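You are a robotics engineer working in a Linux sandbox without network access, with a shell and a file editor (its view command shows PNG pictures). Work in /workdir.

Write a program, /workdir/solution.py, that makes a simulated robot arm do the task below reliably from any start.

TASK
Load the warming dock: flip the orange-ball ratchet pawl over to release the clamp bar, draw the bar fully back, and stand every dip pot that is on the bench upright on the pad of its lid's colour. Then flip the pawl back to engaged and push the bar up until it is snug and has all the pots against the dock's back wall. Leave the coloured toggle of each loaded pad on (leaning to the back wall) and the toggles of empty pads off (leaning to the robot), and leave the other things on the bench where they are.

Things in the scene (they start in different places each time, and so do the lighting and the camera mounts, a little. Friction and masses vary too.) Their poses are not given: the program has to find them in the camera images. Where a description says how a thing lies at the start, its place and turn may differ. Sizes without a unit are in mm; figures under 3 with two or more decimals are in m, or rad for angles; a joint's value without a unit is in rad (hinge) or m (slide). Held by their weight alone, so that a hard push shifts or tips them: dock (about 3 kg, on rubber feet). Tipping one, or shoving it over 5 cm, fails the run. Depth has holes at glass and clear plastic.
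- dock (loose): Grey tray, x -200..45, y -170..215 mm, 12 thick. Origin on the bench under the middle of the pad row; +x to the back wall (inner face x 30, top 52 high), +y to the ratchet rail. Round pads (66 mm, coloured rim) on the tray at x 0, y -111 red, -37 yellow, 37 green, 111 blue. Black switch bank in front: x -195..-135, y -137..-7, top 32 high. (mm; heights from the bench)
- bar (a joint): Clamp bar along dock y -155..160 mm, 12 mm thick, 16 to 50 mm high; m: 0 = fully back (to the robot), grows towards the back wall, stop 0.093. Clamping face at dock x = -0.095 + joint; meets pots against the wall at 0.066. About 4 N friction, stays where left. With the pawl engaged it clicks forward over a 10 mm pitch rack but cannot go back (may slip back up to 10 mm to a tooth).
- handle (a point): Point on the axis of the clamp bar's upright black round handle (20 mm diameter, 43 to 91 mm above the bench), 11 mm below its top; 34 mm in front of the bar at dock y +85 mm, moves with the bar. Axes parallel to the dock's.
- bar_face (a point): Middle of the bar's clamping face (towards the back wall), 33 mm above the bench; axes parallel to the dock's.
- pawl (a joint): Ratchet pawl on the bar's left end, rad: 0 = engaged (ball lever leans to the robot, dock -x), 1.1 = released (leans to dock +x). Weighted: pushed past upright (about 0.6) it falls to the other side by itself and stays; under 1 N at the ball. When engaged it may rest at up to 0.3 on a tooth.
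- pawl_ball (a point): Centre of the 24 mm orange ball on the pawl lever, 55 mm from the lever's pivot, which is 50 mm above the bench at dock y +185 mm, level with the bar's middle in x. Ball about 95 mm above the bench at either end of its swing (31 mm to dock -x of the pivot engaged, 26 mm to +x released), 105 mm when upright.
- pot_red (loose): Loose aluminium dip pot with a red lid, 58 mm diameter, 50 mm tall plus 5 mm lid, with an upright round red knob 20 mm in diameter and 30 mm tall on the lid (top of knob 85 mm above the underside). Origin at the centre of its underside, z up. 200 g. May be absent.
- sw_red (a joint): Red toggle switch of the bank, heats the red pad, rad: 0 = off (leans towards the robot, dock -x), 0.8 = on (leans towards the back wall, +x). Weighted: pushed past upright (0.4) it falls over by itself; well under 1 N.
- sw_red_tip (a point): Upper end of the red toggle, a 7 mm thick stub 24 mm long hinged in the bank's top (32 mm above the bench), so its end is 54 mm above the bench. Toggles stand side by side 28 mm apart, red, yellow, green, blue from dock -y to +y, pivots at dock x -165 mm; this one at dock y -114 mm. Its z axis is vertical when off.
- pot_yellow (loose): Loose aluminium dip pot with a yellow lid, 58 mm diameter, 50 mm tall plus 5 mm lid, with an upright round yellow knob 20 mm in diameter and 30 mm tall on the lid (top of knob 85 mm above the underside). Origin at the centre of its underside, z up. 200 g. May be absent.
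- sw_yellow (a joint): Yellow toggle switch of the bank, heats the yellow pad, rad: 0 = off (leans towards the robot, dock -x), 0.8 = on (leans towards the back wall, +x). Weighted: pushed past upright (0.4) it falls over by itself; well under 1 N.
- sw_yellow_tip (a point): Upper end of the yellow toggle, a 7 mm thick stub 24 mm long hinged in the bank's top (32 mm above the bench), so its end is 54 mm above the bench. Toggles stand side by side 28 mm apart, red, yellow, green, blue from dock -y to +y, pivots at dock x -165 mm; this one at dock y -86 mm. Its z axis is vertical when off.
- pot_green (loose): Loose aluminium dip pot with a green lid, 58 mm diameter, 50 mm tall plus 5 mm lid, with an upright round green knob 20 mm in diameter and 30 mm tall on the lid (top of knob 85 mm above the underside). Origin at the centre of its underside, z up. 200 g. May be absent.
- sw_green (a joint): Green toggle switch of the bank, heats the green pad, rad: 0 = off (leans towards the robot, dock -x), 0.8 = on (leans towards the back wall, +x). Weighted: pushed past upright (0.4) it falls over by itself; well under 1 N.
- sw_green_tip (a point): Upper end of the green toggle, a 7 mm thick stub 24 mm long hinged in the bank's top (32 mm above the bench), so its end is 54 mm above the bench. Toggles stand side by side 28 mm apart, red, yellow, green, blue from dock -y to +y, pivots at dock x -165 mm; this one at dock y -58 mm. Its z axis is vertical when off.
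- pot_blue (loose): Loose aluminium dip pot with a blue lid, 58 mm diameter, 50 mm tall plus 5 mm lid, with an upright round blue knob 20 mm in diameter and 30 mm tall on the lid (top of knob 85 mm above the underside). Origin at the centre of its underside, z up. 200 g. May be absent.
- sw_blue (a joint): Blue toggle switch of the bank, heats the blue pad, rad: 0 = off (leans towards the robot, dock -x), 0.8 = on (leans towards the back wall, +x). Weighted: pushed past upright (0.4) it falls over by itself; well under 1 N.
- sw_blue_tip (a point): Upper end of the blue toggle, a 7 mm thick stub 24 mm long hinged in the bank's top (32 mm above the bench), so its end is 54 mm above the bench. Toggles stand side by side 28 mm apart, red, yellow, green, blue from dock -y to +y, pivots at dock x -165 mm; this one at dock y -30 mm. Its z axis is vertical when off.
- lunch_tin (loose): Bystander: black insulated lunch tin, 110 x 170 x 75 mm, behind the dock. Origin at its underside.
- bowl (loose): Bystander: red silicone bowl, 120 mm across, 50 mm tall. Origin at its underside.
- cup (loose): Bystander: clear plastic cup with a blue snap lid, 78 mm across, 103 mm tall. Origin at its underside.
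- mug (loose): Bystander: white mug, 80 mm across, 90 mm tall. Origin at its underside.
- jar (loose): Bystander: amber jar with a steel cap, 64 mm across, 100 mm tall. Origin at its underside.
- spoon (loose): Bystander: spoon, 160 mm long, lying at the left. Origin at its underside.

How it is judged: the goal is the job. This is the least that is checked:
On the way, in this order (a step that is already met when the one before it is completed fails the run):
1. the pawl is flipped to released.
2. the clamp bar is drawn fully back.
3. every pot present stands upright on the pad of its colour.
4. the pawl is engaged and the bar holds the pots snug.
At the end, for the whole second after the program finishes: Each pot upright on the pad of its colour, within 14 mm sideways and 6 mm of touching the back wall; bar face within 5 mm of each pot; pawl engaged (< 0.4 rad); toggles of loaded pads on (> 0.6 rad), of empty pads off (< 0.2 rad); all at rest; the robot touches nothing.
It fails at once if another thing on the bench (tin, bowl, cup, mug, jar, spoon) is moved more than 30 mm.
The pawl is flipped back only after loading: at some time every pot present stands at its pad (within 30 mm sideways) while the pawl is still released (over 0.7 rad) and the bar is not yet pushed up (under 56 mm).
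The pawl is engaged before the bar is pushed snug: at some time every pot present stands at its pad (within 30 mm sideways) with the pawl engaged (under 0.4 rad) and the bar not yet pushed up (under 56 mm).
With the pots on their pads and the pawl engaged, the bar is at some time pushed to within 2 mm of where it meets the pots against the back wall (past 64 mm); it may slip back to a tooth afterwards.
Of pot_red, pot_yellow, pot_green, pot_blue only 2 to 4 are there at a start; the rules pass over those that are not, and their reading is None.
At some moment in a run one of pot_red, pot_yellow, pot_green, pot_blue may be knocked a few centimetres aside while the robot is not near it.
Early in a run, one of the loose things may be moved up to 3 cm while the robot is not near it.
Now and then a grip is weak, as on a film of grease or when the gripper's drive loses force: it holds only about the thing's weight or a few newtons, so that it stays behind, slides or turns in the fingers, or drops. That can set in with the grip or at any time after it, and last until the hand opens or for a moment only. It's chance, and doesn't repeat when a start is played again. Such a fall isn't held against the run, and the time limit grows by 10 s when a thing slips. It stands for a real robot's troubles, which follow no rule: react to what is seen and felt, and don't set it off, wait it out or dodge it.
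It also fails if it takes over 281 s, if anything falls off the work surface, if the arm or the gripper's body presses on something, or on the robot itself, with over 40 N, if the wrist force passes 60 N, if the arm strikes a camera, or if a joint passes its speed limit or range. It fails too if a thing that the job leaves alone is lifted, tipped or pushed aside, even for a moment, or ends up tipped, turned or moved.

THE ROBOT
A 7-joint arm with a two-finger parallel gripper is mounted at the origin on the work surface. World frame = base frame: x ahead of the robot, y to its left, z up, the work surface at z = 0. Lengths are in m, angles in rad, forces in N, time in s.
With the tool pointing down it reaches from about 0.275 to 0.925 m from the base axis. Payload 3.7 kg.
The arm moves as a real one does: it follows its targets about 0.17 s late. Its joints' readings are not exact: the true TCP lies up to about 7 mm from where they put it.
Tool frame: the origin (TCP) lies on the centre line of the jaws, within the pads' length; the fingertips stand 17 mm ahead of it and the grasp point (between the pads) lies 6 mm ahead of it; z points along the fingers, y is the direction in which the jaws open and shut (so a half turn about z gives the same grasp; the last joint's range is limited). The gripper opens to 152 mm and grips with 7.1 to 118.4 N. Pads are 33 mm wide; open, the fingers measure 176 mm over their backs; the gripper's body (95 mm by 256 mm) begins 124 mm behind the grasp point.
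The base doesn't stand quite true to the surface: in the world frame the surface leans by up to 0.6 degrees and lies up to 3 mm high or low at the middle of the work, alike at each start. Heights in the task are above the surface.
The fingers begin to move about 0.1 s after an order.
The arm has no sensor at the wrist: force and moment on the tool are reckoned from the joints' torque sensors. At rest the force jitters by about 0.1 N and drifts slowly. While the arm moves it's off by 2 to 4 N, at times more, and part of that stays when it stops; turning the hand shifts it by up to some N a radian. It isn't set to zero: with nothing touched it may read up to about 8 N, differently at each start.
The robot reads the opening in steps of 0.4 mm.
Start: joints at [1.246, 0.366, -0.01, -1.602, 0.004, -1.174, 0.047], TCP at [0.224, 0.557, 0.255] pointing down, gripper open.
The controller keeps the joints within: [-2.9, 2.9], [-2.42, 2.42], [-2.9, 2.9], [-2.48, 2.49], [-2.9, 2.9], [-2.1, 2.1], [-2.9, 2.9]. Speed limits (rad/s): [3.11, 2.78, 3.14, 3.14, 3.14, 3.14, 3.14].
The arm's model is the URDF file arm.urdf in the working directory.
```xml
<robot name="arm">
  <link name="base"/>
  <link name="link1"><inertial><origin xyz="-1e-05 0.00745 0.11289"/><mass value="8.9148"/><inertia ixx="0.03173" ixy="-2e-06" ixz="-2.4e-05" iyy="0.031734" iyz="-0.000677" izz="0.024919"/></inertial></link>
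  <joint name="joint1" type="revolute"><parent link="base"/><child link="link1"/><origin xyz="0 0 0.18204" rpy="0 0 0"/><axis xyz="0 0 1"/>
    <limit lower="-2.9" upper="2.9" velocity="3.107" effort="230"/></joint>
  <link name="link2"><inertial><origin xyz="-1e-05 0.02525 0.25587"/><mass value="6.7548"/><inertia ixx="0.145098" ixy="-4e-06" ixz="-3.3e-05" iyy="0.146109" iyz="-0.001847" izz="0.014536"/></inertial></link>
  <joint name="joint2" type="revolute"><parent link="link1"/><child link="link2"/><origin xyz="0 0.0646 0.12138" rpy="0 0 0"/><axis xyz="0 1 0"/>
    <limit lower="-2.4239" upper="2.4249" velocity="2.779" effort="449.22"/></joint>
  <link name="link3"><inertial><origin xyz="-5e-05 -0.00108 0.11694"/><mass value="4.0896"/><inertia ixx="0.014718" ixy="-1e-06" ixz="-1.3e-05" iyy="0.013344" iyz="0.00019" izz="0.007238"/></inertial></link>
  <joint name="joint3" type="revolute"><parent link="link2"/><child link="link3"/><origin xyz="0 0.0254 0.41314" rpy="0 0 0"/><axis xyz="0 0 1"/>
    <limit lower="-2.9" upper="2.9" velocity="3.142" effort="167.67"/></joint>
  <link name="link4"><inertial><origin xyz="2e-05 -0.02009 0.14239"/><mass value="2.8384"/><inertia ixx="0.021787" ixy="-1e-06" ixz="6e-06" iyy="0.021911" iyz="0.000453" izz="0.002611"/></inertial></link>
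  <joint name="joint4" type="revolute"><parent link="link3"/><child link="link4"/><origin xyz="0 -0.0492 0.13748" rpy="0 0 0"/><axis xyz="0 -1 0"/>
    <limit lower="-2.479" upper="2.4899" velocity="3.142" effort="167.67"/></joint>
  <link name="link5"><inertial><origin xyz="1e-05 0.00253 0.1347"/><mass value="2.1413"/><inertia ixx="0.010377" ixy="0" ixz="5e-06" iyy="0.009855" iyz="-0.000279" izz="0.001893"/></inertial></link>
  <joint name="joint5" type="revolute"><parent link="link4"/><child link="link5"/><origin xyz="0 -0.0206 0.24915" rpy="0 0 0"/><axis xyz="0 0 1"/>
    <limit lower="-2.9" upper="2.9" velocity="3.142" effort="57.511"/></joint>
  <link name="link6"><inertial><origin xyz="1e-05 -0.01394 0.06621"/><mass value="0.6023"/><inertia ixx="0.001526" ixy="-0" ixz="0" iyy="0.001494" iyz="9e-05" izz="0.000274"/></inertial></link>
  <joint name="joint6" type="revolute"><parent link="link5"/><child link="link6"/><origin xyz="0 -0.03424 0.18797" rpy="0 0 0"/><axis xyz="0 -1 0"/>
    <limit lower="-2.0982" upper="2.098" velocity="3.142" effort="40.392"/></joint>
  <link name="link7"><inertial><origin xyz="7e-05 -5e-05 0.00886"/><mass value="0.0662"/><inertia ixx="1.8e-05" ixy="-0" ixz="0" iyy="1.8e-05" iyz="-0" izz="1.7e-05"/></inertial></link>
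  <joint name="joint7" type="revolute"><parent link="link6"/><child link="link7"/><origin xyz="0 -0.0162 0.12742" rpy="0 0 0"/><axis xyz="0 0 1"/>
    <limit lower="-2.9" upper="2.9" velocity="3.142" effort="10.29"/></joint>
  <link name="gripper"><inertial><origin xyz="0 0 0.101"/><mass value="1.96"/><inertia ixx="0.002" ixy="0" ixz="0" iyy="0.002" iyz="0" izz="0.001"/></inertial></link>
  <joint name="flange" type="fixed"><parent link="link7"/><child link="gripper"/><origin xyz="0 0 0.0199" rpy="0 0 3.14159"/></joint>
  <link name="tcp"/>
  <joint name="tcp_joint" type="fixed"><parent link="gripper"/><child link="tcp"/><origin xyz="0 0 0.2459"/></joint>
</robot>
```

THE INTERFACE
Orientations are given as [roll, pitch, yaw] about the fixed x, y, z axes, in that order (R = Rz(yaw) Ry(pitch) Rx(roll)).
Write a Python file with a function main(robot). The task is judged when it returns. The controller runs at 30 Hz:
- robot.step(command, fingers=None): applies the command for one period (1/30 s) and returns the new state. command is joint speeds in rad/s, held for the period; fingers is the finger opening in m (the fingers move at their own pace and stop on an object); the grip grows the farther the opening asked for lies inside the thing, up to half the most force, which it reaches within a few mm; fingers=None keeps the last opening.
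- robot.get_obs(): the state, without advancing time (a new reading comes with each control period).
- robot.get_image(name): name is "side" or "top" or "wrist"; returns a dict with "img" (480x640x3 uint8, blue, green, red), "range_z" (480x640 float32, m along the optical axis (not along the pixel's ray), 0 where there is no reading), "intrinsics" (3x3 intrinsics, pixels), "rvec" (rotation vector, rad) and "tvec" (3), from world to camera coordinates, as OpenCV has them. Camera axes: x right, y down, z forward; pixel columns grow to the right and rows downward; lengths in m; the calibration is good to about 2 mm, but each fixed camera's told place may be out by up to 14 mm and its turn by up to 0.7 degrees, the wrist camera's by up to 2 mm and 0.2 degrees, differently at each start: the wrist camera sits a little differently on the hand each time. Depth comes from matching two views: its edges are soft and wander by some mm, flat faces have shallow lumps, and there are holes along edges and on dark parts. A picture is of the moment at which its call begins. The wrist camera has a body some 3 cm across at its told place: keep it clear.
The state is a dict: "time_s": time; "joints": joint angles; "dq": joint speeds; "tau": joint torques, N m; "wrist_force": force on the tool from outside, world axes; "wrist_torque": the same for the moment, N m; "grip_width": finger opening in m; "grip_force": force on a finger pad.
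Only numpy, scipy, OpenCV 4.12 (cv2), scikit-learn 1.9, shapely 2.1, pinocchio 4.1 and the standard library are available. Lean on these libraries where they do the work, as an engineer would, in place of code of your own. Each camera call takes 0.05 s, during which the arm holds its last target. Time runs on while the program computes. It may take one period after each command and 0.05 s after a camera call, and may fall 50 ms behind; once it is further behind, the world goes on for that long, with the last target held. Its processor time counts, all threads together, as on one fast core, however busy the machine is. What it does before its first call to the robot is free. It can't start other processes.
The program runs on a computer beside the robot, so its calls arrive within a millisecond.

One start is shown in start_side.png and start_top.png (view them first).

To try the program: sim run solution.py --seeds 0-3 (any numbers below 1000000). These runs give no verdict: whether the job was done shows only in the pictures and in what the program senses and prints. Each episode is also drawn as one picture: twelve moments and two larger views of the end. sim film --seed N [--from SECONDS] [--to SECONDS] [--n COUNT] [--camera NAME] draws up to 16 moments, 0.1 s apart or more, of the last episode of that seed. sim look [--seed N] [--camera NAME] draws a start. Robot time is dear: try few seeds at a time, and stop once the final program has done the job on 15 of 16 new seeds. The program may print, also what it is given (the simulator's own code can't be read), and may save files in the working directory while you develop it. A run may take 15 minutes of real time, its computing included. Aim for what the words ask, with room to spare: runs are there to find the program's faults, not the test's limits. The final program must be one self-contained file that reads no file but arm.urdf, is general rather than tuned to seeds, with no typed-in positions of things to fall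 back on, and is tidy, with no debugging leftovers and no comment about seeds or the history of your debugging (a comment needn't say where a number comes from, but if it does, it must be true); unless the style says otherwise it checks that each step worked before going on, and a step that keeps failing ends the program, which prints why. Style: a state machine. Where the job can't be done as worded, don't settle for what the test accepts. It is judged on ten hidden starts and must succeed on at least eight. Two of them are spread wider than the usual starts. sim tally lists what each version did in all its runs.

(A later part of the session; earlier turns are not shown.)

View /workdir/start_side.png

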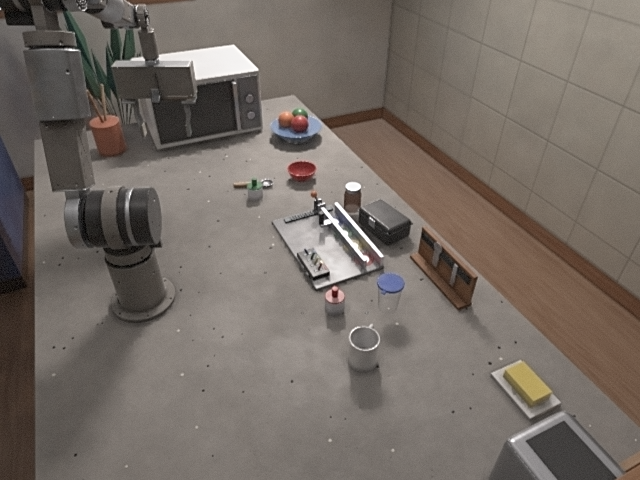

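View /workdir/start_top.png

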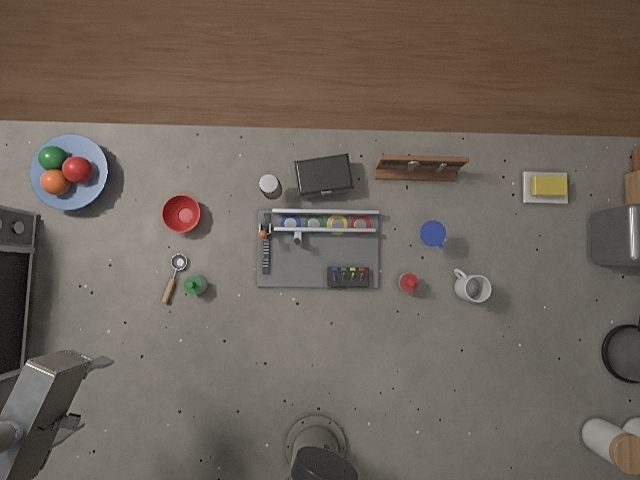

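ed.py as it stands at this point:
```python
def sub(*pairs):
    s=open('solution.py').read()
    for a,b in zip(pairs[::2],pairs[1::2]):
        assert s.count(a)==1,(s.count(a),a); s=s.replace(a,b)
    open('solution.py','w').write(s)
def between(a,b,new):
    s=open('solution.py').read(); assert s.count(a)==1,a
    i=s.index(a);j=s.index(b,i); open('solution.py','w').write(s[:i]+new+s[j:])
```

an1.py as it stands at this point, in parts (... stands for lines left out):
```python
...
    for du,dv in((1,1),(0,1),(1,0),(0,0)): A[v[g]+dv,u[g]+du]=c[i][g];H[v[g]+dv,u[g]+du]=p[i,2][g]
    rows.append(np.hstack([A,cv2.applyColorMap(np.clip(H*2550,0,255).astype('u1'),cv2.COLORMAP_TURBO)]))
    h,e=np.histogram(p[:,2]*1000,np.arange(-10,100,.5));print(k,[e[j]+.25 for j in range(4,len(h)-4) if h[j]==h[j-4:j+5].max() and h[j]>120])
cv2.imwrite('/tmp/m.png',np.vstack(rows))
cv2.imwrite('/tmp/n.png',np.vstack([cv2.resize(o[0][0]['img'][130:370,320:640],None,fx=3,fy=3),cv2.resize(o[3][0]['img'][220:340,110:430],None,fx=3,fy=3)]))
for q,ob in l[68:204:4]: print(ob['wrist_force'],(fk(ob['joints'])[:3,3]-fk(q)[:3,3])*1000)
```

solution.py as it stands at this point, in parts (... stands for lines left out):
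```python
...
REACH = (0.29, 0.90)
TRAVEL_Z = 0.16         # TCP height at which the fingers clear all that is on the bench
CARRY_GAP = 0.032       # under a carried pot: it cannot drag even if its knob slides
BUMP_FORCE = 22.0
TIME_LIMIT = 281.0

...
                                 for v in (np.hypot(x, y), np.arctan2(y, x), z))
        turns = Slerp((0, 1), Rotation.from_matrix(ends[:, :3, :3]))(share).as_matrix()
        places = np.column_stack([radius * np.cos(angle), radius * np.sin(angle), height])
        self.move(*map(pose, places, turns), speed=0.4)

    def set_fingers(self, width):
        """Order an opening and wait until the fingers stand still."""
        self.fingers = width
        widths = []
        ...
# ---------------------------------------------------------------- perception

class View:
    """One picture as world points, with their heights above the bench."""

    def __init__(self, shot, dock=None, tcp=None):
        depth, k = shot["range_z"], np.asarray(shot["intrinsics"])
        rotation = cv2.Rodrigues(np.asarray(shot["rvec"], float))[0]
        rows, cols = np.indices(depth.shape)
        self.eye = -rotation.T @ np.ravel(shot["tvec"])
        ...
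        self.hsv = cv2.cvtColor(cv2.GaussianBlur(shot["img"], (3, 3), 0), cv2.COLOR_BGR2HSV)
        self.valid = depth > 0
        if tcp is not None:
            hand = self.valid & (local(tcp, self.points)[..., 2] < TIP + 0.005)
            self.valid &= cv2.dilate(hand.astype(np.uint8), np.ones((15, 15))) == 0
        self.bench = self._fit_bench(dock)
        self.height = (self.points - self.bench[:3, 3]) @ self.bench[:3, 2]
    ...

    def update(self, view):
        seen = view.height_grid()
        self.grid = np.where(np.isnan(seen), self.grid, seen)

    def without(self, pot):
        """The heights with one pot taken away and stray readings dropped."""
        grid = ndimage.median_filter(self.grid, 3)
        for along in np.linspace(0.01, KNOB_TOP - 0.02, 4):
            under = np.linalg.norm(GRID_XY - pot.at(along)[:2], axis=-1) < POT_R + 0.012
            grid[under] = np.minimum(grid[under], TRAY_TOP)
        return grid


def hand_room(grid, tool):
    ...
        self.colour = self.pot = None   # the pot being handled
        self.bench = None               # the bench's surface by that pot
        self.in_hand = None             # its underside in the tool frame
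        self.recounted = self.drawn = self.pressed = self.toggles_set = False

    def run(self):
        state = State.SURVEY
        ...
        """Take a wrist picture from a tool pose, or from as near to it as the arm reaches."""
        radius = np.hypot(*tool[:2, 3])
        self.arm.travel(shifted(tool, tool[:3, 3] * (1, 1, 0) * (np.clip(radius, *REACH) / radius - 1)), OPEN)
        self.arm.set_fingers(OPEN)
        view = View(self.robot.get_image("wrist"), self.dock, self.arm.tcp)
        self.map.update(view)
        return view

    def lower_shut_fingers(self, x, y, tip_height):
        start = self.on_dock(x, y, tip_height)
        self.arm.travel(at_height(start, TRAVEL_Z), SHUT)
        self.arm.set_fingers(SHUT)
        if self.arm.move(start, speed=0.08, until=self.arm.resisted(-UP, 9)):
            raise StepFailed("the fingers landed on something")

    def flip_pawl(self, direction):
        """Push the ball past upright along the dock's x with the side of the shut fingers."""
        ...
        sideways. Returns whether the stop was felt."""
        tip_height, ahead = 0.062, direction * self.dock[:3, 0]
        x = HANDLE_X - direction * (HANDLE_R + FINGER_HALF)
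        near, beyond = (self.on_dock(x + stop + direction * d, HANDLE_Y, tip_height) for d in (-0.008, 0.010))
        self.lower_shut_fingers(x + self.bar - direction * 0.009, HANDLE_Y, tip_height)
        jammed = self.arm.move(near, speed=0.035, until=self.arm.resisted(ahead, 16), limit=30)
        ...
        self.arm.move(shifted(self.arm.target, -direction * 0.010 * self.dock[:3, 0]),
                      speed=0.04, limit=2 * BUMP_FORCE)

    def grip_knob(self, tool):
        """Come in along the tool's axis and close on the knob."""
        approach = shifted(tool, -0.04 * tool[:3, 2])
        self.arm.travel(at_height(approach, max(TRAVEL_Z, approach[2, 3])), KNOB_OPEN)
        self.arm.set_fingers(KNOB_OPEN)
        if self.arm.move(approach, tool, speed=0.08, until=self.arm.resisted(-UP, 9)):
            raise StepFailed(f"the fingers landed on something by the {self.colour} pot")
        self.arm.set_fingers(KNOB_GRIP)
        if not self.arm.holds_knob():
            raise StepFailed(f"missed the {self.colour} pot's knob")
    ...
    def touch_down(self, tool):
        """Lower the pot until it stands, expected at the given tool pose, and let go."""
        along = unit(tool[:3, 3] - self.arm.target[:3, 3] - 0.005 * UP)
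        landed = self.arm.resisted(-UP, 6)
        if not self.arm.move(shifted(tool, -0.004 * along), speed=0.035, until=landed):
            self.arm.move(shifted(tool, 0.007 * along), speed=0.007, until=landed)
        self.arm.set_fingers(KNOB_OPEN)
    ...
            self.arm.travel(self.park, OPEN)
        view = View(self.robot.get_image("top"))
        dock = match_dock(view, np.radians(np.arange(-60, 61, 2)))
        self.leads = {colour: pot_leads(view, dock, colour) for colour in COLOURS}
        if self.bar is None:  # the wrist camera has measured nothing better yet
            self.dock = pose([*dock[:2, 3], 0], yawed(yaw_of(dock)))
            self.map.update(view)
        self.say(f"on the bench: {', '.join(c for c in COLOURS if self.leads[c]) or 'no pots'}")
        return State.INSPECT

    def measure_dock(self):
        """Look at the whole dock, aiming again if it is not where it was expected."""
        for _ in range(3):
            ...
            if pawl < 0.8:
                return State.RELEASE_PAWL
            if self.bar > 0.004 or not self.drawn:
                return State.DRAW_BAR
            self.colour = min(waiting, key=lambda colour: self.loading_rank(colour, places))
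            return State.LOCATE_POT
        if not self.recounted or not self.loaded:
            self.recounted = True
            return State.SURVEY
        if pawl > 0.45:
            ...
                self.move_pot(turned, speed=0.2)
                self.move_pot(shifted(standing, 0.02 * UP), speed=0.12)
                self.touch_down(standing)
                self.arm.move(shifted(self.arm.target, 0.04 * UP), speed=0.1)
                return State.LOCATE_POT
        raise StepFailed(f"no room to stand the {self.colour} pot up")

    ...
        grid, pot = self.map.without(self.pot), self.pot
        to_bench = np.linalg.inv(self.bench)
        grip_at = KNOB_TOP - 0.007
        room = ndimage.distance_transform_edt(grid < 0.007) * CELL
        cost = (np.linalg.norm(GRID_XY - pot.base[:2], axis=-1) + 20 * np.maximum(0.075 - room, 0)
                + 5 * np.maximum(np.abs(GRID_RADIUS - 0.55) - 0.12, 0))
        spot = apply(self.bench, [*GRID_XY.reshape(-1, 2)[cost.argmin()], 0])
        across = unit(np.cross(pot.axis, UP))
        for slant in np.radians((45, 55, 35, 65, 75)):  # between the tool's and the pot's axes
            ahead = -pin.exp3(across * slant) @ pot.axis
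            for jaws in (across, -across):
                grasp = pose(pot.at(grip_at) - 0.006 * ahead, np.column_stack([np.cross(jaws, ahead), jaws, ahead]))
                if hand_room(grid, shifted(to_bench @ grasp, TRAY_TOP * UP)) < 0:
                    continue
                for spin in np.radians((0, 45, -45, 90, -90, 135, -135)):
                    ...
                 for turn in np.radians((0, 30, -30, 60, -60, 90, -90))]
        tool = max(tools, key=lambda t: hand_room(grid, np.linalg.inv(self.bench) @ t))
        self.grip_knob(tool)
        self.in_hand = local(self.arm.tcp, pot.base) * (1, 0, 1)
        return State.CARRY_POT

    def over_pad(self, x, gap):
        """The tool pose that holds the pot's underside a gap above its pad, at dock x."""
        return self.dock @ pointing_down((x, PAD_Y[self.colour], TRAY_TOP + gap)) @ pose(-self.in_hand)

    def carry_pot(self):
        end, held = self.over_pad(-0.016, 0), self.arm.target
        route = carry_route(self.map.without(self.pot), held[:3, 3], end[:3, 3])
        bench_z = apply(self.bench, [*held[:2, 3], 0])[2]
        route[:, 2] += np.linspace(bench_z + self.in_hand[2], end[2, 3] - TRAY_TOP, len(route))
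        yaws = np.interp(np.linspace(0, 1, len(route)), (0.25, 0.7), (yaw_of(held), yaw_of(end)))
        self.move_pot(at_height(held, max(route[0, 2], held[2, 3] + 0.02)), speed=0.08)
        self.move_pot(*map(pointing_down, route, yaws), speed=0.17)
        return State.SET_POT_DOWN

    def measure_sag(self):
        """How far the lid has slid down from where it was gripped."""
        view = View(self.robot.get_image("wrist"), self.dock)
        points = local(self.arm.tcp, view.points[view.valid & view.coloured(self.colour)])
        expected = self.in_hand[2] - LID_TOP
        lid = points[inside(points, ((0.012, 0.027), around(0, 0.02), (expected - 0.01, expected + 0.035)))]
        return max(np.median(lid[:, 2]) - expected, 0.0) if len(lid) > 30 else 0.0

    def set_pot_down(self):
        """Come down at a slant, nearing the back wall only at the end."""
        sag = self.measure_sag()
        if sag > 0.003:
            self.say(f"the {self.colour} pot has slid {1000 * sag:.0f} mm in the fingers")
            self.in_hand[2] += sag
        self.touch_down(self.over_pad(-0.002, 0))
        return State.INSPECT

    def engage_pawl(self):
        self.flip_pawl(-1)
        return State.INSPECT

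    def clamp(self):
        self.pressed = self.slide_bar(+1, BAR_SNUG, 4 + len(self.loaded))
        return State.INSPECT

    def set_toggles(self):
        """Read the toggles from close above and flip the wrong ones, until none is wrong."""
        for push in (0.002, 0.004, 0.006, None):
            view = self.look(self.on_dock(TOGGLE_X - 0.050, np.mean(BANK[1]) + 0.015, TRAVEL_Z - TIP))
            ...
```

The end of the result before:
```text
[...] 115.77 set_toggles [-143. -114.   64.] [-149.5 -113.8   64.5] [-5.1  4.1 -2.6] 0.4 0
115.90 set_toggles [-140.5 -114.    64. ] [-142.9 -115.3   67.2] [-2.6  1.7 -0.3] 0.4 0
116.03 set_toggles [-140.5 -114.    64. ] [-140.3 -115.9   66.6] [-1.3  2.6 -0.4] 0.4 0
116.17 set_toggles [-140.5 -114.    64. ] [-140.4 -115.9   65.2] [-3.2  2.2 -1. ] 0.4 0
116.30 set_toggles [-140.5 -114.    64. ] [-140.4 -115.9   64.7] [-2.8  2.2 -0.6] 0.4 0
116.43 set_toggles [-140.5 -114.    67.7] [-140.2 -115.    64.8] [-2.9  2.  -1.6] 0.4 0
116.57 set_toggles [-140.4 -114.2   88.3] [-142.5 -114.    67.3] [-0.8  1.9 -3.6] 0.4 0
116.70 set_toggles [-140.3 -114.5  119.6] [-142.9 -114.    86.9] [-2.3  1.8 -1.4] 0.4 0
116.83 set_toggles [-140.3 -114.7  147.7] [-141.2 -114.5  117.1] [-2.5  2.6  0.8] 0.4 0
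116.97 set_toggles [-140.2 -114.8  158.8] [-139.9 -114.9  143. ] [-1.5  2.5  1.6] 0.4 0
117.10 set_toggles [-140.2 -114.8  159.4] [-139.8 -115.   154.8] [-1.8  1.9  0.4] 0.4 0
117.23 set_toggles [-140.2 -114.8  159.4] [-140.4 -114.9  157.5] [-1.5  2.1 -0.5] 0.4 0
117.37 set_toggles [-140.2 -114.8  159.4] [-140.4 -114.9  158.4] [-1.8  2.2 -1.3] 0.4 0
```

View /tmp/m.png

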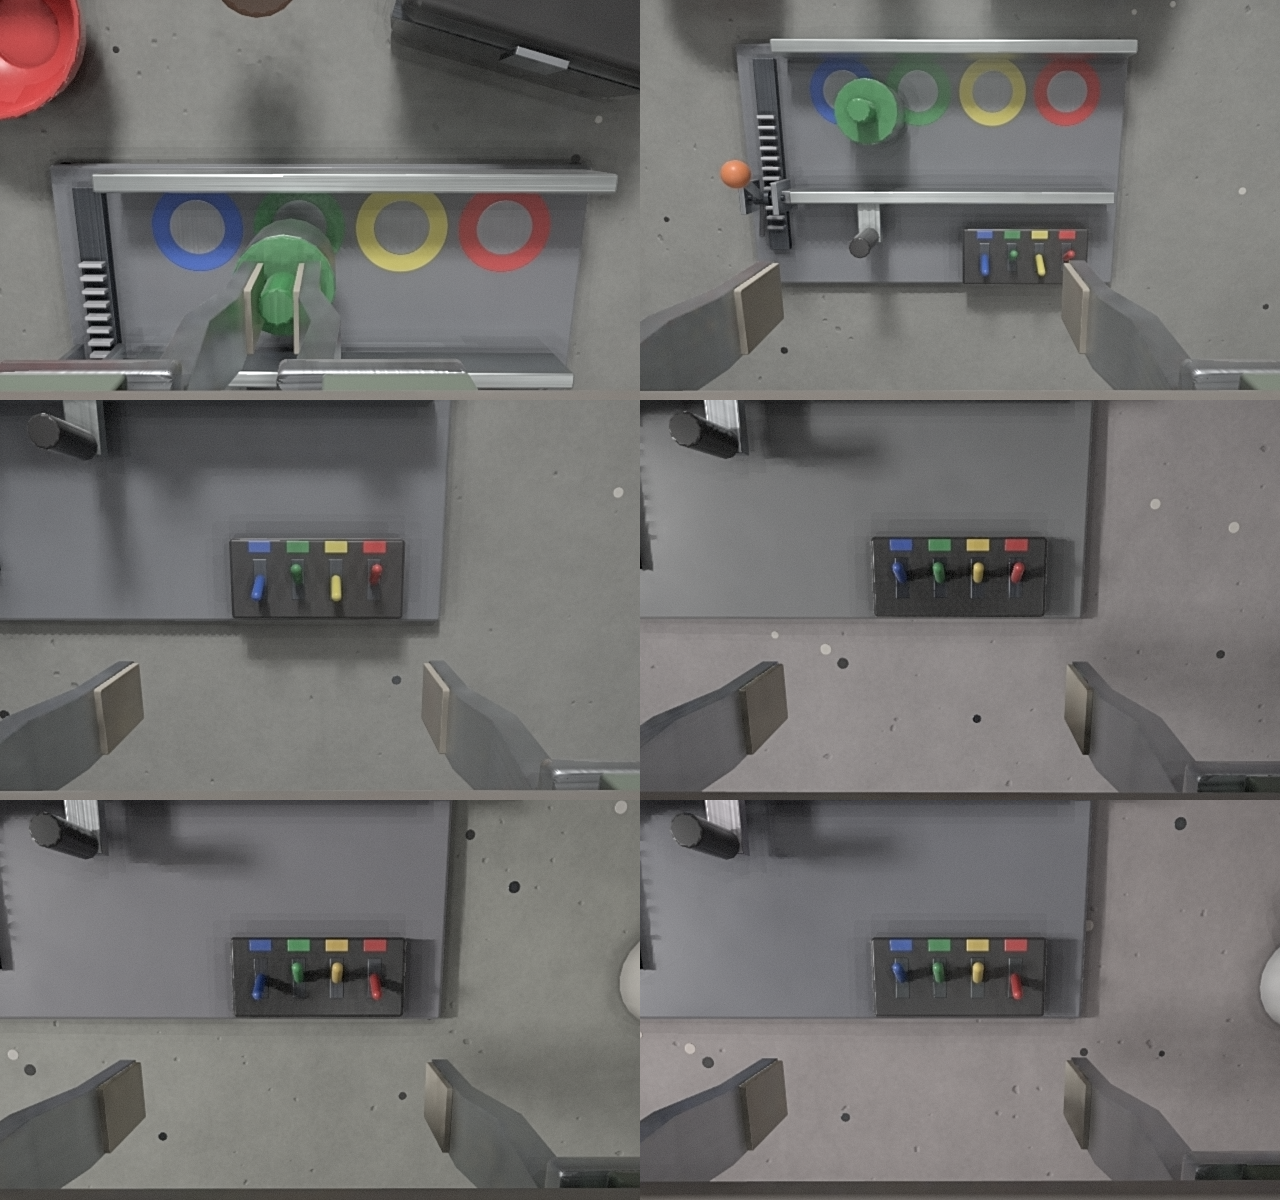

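```bash
cd /workdir; python3 - <<'E'
from ed import *
sub('''    """One picture as world points, with their heights above the bench."""

    def __init__(self, shot, dock=None, tcp=None):''','''    """One picture as world points, with their heights above the bench.

    Given the TCP's pose, the hand and a pot that it carries are left out."""

    def __init__(self, shot, dock=None, tcp=None, carrying=False):''',
'''            hand = self.valid & (local(tcp, self.points)[..., 2] < TIP + 0.005)
''','''            x, y, z = np.moveaxis(local(tcp, self.points), -1, 0)
            pot = carrying & (np.hypot(x, y) < POT_R + 0.006) & (z < TIP + KNOB_TOP)
            hand = self.valid & (pot | (z < TIP + 0.005))
            self.carried = self.valid & pot
''',
'''POT_R + 0.012
            grid[under] = np.minimum(grid[under], TRAY_TOP)
        return grid
''','''POT_R + 0.010
            grid[under] = np.percentile(grid[under], 10)
        return grid


def free_spot(grid, near):
    """A point of bare bench in easy reach, with room around it, close to a given point."""
    room = ndimage.distance_transform_edt(grid < 0.008) * CELL
    cost = (np.linalg.norm(GRID_XY - near[:2], axis=-1) + 20 * np.maximum(0.075 - room, 0)
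            + 5 * np.maximum(np.abs(GRID_RADIUS - 0.55) - 0.12, 0))
    return np.r_[GRID_XY.reshape(-1, 2)[cost.argmin()], 0]
''',
'''        self.grid = np.where(np.isnan(seen), self.grid, seen)
''','''        merged = np.where(np.isnan(seen), self.grid, seen)
        self.grid = np.where(np.isnan(seen), self.grid, ndimage.median_filter(merged, 3))
''',
'''        """The heights with one pot taken away and stray readings dropped."""
        grid = ndimage.median_filter(self.grid, 3)
''','''        """The heights with one pot taken away."""
        grid = self.grid.copy()
''',
'''        room = ndimage.distance_transform_edt(grid < 0.007) * CELL
        cost = (np.linalg.norm(GRID_XY - pot.base[:2], axis=-1) + 20 * np.maximum(0.075 - room, 0)
                + 5 * np.maximum(np.abs(GRID_RADIUS - 0.55) - 0.12, 0))
        spot = apply(self.bench, [*GRID_XY.reshape(-1, 2)[cost.argmin()], 0])
''','''        spot = apply(self.bench, free_spot(grid, pot.base))
''',"hand_room(grid, shifted(to_bench @ grasp, TRAY_TOP * UP)) < 0","hand_room(grid, to_bench @ grasp) < 0",
"                self.arm.move(shifted(self.arm.target, 0.04 * UP), speed=0.1)\n","                self.arm.move(turned, speed=0.1)\n",
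"(-0.008, 0.010))","(-0.008, 0.012))",
'''        start = self.on_dock(x, y, tip_height)
        self.arm.travel(at_height(start, TRAVEL_Z), SHUT)
        self.arm.set_fingers(SHUT)
        if self.arm.move(start, speed=0.08, until=self.arm.resisted(-UP, 9)):
            raise StepFailed("the fingers landed on something")
''','''        self.reach_in(self.on_dock(x, y, tip_height), SHUT)
''',
"    def lower_shut_fingers(",'''    def reach_in(self, tool, fingers):
        """Come down to a pose, slowly and along the tool's axis for the last stretch."""
        approach = shifted(tool, -0.035 * tool[:3, 2])
        self.arm.travel(at_height(approach, max(TRAVEL_Z, approach[2, 3])), fingers)
        self.arm.move(approach, speed=0.12)
        if self.arm.move(tool, speed=0.04, until=self.arm.resisted(-UP, 8)):
            raise StepFailed("the fingers landed on something")

    def lower_shut_fingers(''',
'''        self.move(*map(pose, places, turns), speed=0.4)
''','''        self.move(*map(pose, places, turns), speed=0.4)
        if abs(self.obs["grip_width"] - fingers) > 0.002:
            self.set_fingers(fingers)
''',
'''        self.arm.set_fingers(OPEN)
        view = View''','''        self.arm.hold(8)
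        view = View''',
'''        landed = self.arm.resisted(-UP, 6)
''','''        pressing = self.arm.resisted(-UP, 6)

        def landed():
            return pressing() or not self.arm.holds_knob()

''',
'''        self.leads = {colour: pot_leads(view, dock, colour) for colour in COLOURS}
        if self.bar is None:  # the wrist camera has measured nothing better yet
            self.dock = pose([*dock[:2, 3], 0], yawed(yaw_of(dock)))
            self.map.update(view)
''','''        if self.bar is None:
            self.dock = pose([*dock[:2, 3], 0], yawed(yaw_of(dock)))
        else:  # the dock as the wrist camera measured it corrects the top camera's offset
            view.points[..., :2] += self.dock[:2, 3] - dock[:2, 3]
        self.map.update(view)
        self.leads = {colour: pot_leads(view, self.dock, colour) for colour in COLOURS}
''',
'''                return State.DRAW_BAR
''','''                return State.DRAW_BAR
            if not self.mapped:
                self.mapped = True
                return State.SURVEY
''',
'''        self.recounted = self.drawn = self.pressed = self.toggles_set = False
''','''        self.lay_by = None              # where it is to wait if its pad is blocked
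        self.mapped = self.recounted = False    # bench surveyed before, and after, loading
        self.drawn = self.pressed = False       # bar felt at its back stop, and on the pots
        self.toggles_set = False
''')
between("    def grip_knob(","        self.arm.set_fingers(KNOB_GRIP)",'''    def grip_knob(self, tool):
        self.reach_in(tool, KNOB_OPEN)
''')
between("        self.in_hand = local(self.arm.tcp, pot.base)","    def engage_pawl(",'''        self.in_hand = local(self.arm.tcp, pot.base) * (1, 0, 1)
        self.map.grid, self.lay_by = grid, None
        self.move_pot(shifted(tool, (CARRY_GAP + 0.004) * UP), speed=0.05)
        return State.CARRY_POT

    def holding_over_goal(self, dock_x):
        """The tool pose that stands the pot in line with its pad at dock_x, or on its lay-by."""
        if self.lay_by is None:
            return self.dock @ pointing_down((dock_x, PAD_Y[self.colour], TRAY_TOP)) @ pose(-self.in_hand)
        return pointing_down(self.lay_by, yaw_of(self.dock)) @ pose(-self.in_hand)

    def check_carried_pot(self, view):
        """Allow for a lid that has slid down from where it was gripped."""
        points = local(self.arm.tcp, view.points[view.carried & view.coloured(self.colour)])
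        lid = points[np.hypot(*(points - self.in_hand)[:, :2].T) > KNOB_R + 0.006]
        if len(lid) > 30 and (sag := np.median(lid[:, 2]) + LID_TOP - self.in_hand[2]) > 0.003:
            self.say(f"the {self.colour} pot has slid {1000 * sag:.0f} mm in the fingers")
            self.in_hand[2] += sag

    def carry_pot(self):
        """Look, plan and carry the pot one leg, no farther than the camera sees."""
        view = View(self.robot.get_image("wrist"), self.dock, self.arm.tcp, carrying=True)
        self.map.update(view)
        self.check_carried_pot(view)
        held, pad = self.arm.target, apply(self.dock, (-0.008, PAD_Y[self.colour], 0))
        on_pad = self.map.grid[np.linalg.norm(GRID_XY - pad[:2], axis=-1) < POT_R]
        if self.lay_by is None and np.sum(on_pad > 0.045) > 5:
            self.say(f"the {self.colour} pad is blocked")
            self.lay_by = apply(view.bench, free_spot(self.map.grid, held[:3, 3]))
        end = self.holding_over_goal(-0.016)
        route = carry_route(self.map.grid, held[:3, 3], end[:3, 3])
        route[:, 2] = apply(view.bench, route)[:, 2] + self.in_hand[2]
        covered = np.r_[0, np.cumsum(np.linalg.norm(np.diff(route[:, :2], axis=0), axis=1))]
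        legs = int(covered[-1] / CARRY_LEG) + 1
        leg = route[covered <= covered[-1] / legs]
        self.move_pot(*map(pointing_down, leg, np.linspace(yaw_of(held), yaw_of(end), len(leg))), speed=0.17)
        return State.CARRY_POT if legs > 1 else State.SET_POT_DOWN

    def set_pot_down(self):
        """Come down at a slant, nearing the back wall only at the end."""
        self.touch_down(self.holding_over_goal(-0.002))
        return State.INSPECT

''')
sub("BUMP_FORCE = 22.0","CARRY_LEG = 0.15        # longest stretch carried between two looks\nBUMP_FORCE = 22.0")
E
cat > probe2.py <<'E'
import pickle
def main(robot):
    i=robot.get_image('top');n=int(i['img'].sum())%100000;pickle.dump(i,open(f'data/top_{n}.pkl','wb'))
E
sim run probe2.py --seeds 100-129 | tail -1
cat > t3.py <<'E'
from solution import *;import pickle,glob
R=[]
for f in sorted(glob.glob('data/top_*')):
    i=pickle.load(open(f,'rb'));v=View(i);D=match_dock(v,np.radians(np.arange(-60,61,2)));A=i['img'].copy()
    pr=lambda p:cv2.projectPoints(np.array(p,float).reshape(-1,3),i['rvec'],i['tvec'],i['intrinsics'],None)[0].reshape(-1,2).astype(int)
    cv2.polylines(A,[pr(apply(D,[(-.2,-.17,.01),(.045,-.17,.01),(.045,.215,.01),(-.2,.215,.01)]))],True,(255,255,0))
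    L={c:pot_leads(v,D,c) for c in COLOURS}
    for c in L:
        for p in L[c]: cv2.circle(A,tuple(map(int,pr(p)[0])),17,(255,255,255),2)
    print(D[:2,3].round(2),round(np.degrees(yaw_of(D))),{c:[p[:2].round(2).tolist() for p in L[c]] for c in L if L[c]});R.append(A[150:390,130:510])
cv2.imwrite('/tmp/m.png',np.vstack([np.hstack(R[k:k+5]) for k in range(0,len(R)-4,5)]))
E
python3 t3.py
```

View /tmp/m.png

```text
30 run
[ 0.63 -0.02] 2 {'red': [[0.56, 0.34]], 'green': [[0.42, 0.26]]}
[ 0.63 -0.09] -2 {'red': [[0.46, 0.25]], 'yellow': [[0.5, 0.44]], 'green': [[0.49, -0.39]], 'blue': [[0.56, -0.33]]}
[ 0.67 -0.08] 2 {'yellow': [[0.52, 0.29]], 'green': [[0.3, 0.31]]}
[ 0.72 -0.  ] -2 {'red': [[0.45, 0.3]], 'yellow': [[0.4, 0.43]], 'green': [[0.33, -0.3]]}
[0.68 0.06] -2 {'red': [[0.37, 0.29]], 'yellow': [[0.56, 0.36]], 'green': [[0.48, -0.17]]}
[0.62 0.01] -4 {'yellow': [[0.57, 0.35]], 'blue': [[0.56, -0.31]]}
[0.61 0.12] -4 {'red': [[0.47, -0.3]], 'green': [[0.53, -0.24]]}
[0.67 0.09] 4 {'yellow': [[0.49, 0.45]], 'blue': [[0.48, -0.22]]}
[0.67 0.12] 4 {'red': [[0.64, -0.19]], 'yellow': [[0.37, 0.42]], 'green': [[0.42, -0.36]], 'blue': [[0.59, 0.43]]}
[ 0.72 -0.03] 2 {'yellow': [[0.55, -0.33]], 'green': [[0.42, 0.42]]}
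[ 0.71 -0.06] 2 {'red': [[0.57, 0.29]], 'yellow': [[0.62, -0.31]], 'green': [[0.34, 0.26]], 'blue': [[0.45, -0.21]]}
[ 0.61 -0.07] -6 {'yellow': [[0.62, 0.32]], 'green': [[0.39, -0.34]], 'blue': [[0.52, 0.27]]}
[ 0.65 -0.04] -2 {'red': [[0.42, -0.29]], 'blue': [[0.62, -0.3]]}
[0.69 0.08] 4 {'red': [[0.5, -0.42]], 'blue': [[0.43, -0.14]]}
[ 0.7  -0.04] 2 {'red': [[0.51, 0.38]], 'green': [[0.65, -0.3]], 'blue': [[0.56, 0.26]]}
[0.67 0.02] -2 {'red': [[0.39, -0.31]], 'yellow': [[0.53, -0.3]]}
[0.62 0.06] -4 {'red': [[0.59, -0.21]], 'yellow': [[0.51, 0.35]]}
[0.63 0.03] -2 {'red': [[0.63, -0.22]], 'yellow': [[0.38, -0.25]], 'green': [[0.56, 0.41]], 'blue': [[0.44, 0.33]]}
[ 0.66 -0.04] -4 {'red': [[0.53, 0.25]], 'yellow': [[0.37, 0.27]], 'green': [[0.55, -0.28]], 'blue': [[0.43, -0.27]]}
[ 0.67 -0.01] 2 {'red': [[0.55, -0.26]], 'green': [[0.47, 0.39]], 'blue': [[0.36, -0.28]]}
[0.68 0.03] -4 {'red': [[0.43, 0.27]], 'yellow': [[0.44, 0.4]], 'green': [[0.62, -0.21]], 'blue': [[0.43, -0.21]]}
[0.63 0.07] 6 {'red': [[0.47, -0.28]], 'yellow': [[0.41, 0.34]]}
[ 0.66 -0.05] 4 {'red': [[0.51, -0.34]], 'green': [[0.36, -0.33]], 'blue': [[0.58, 0.28]]}
[ 0.69 -0.02] 4 {'red': [[0.39, 0.3]], 'green': [[0.52, -0.34]], 'blue': [[0.42, -0.23]]}
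[0.66 0.07] -4 {'yellow': [[0.54, -0.17]], 'blue': [[0.43, -0.28]]}
[ 0.62 -0.13] -2 {'green': [[0.38, 0.27]], 'blue': [[0.43, 0.41]]}
[ 0.69 -0.01] 2 {'red': [[0.55, 0.32]], 'green': [[0.56, -0.36]], 'blue': [[0.51, 0.4]]}
[0.59 0.04] 2 {'yellow': [[0.32, 0.3]], 'green': [[0.37, -0.28]]}
[ 0.7  -0.08] -6 {'red': [[0.47, 0.4]], 'yellow': [[0.56, 0.43]], 'green': [[0.42, -0.14]], 'blue': [[0.55, -0.31]]}
[0.65 0.05] -2 {'yellow': [[0.37, 0.41]], 'green': [[0.61, 0.39]], 'blue': [[0.54, -0.28]]}
```

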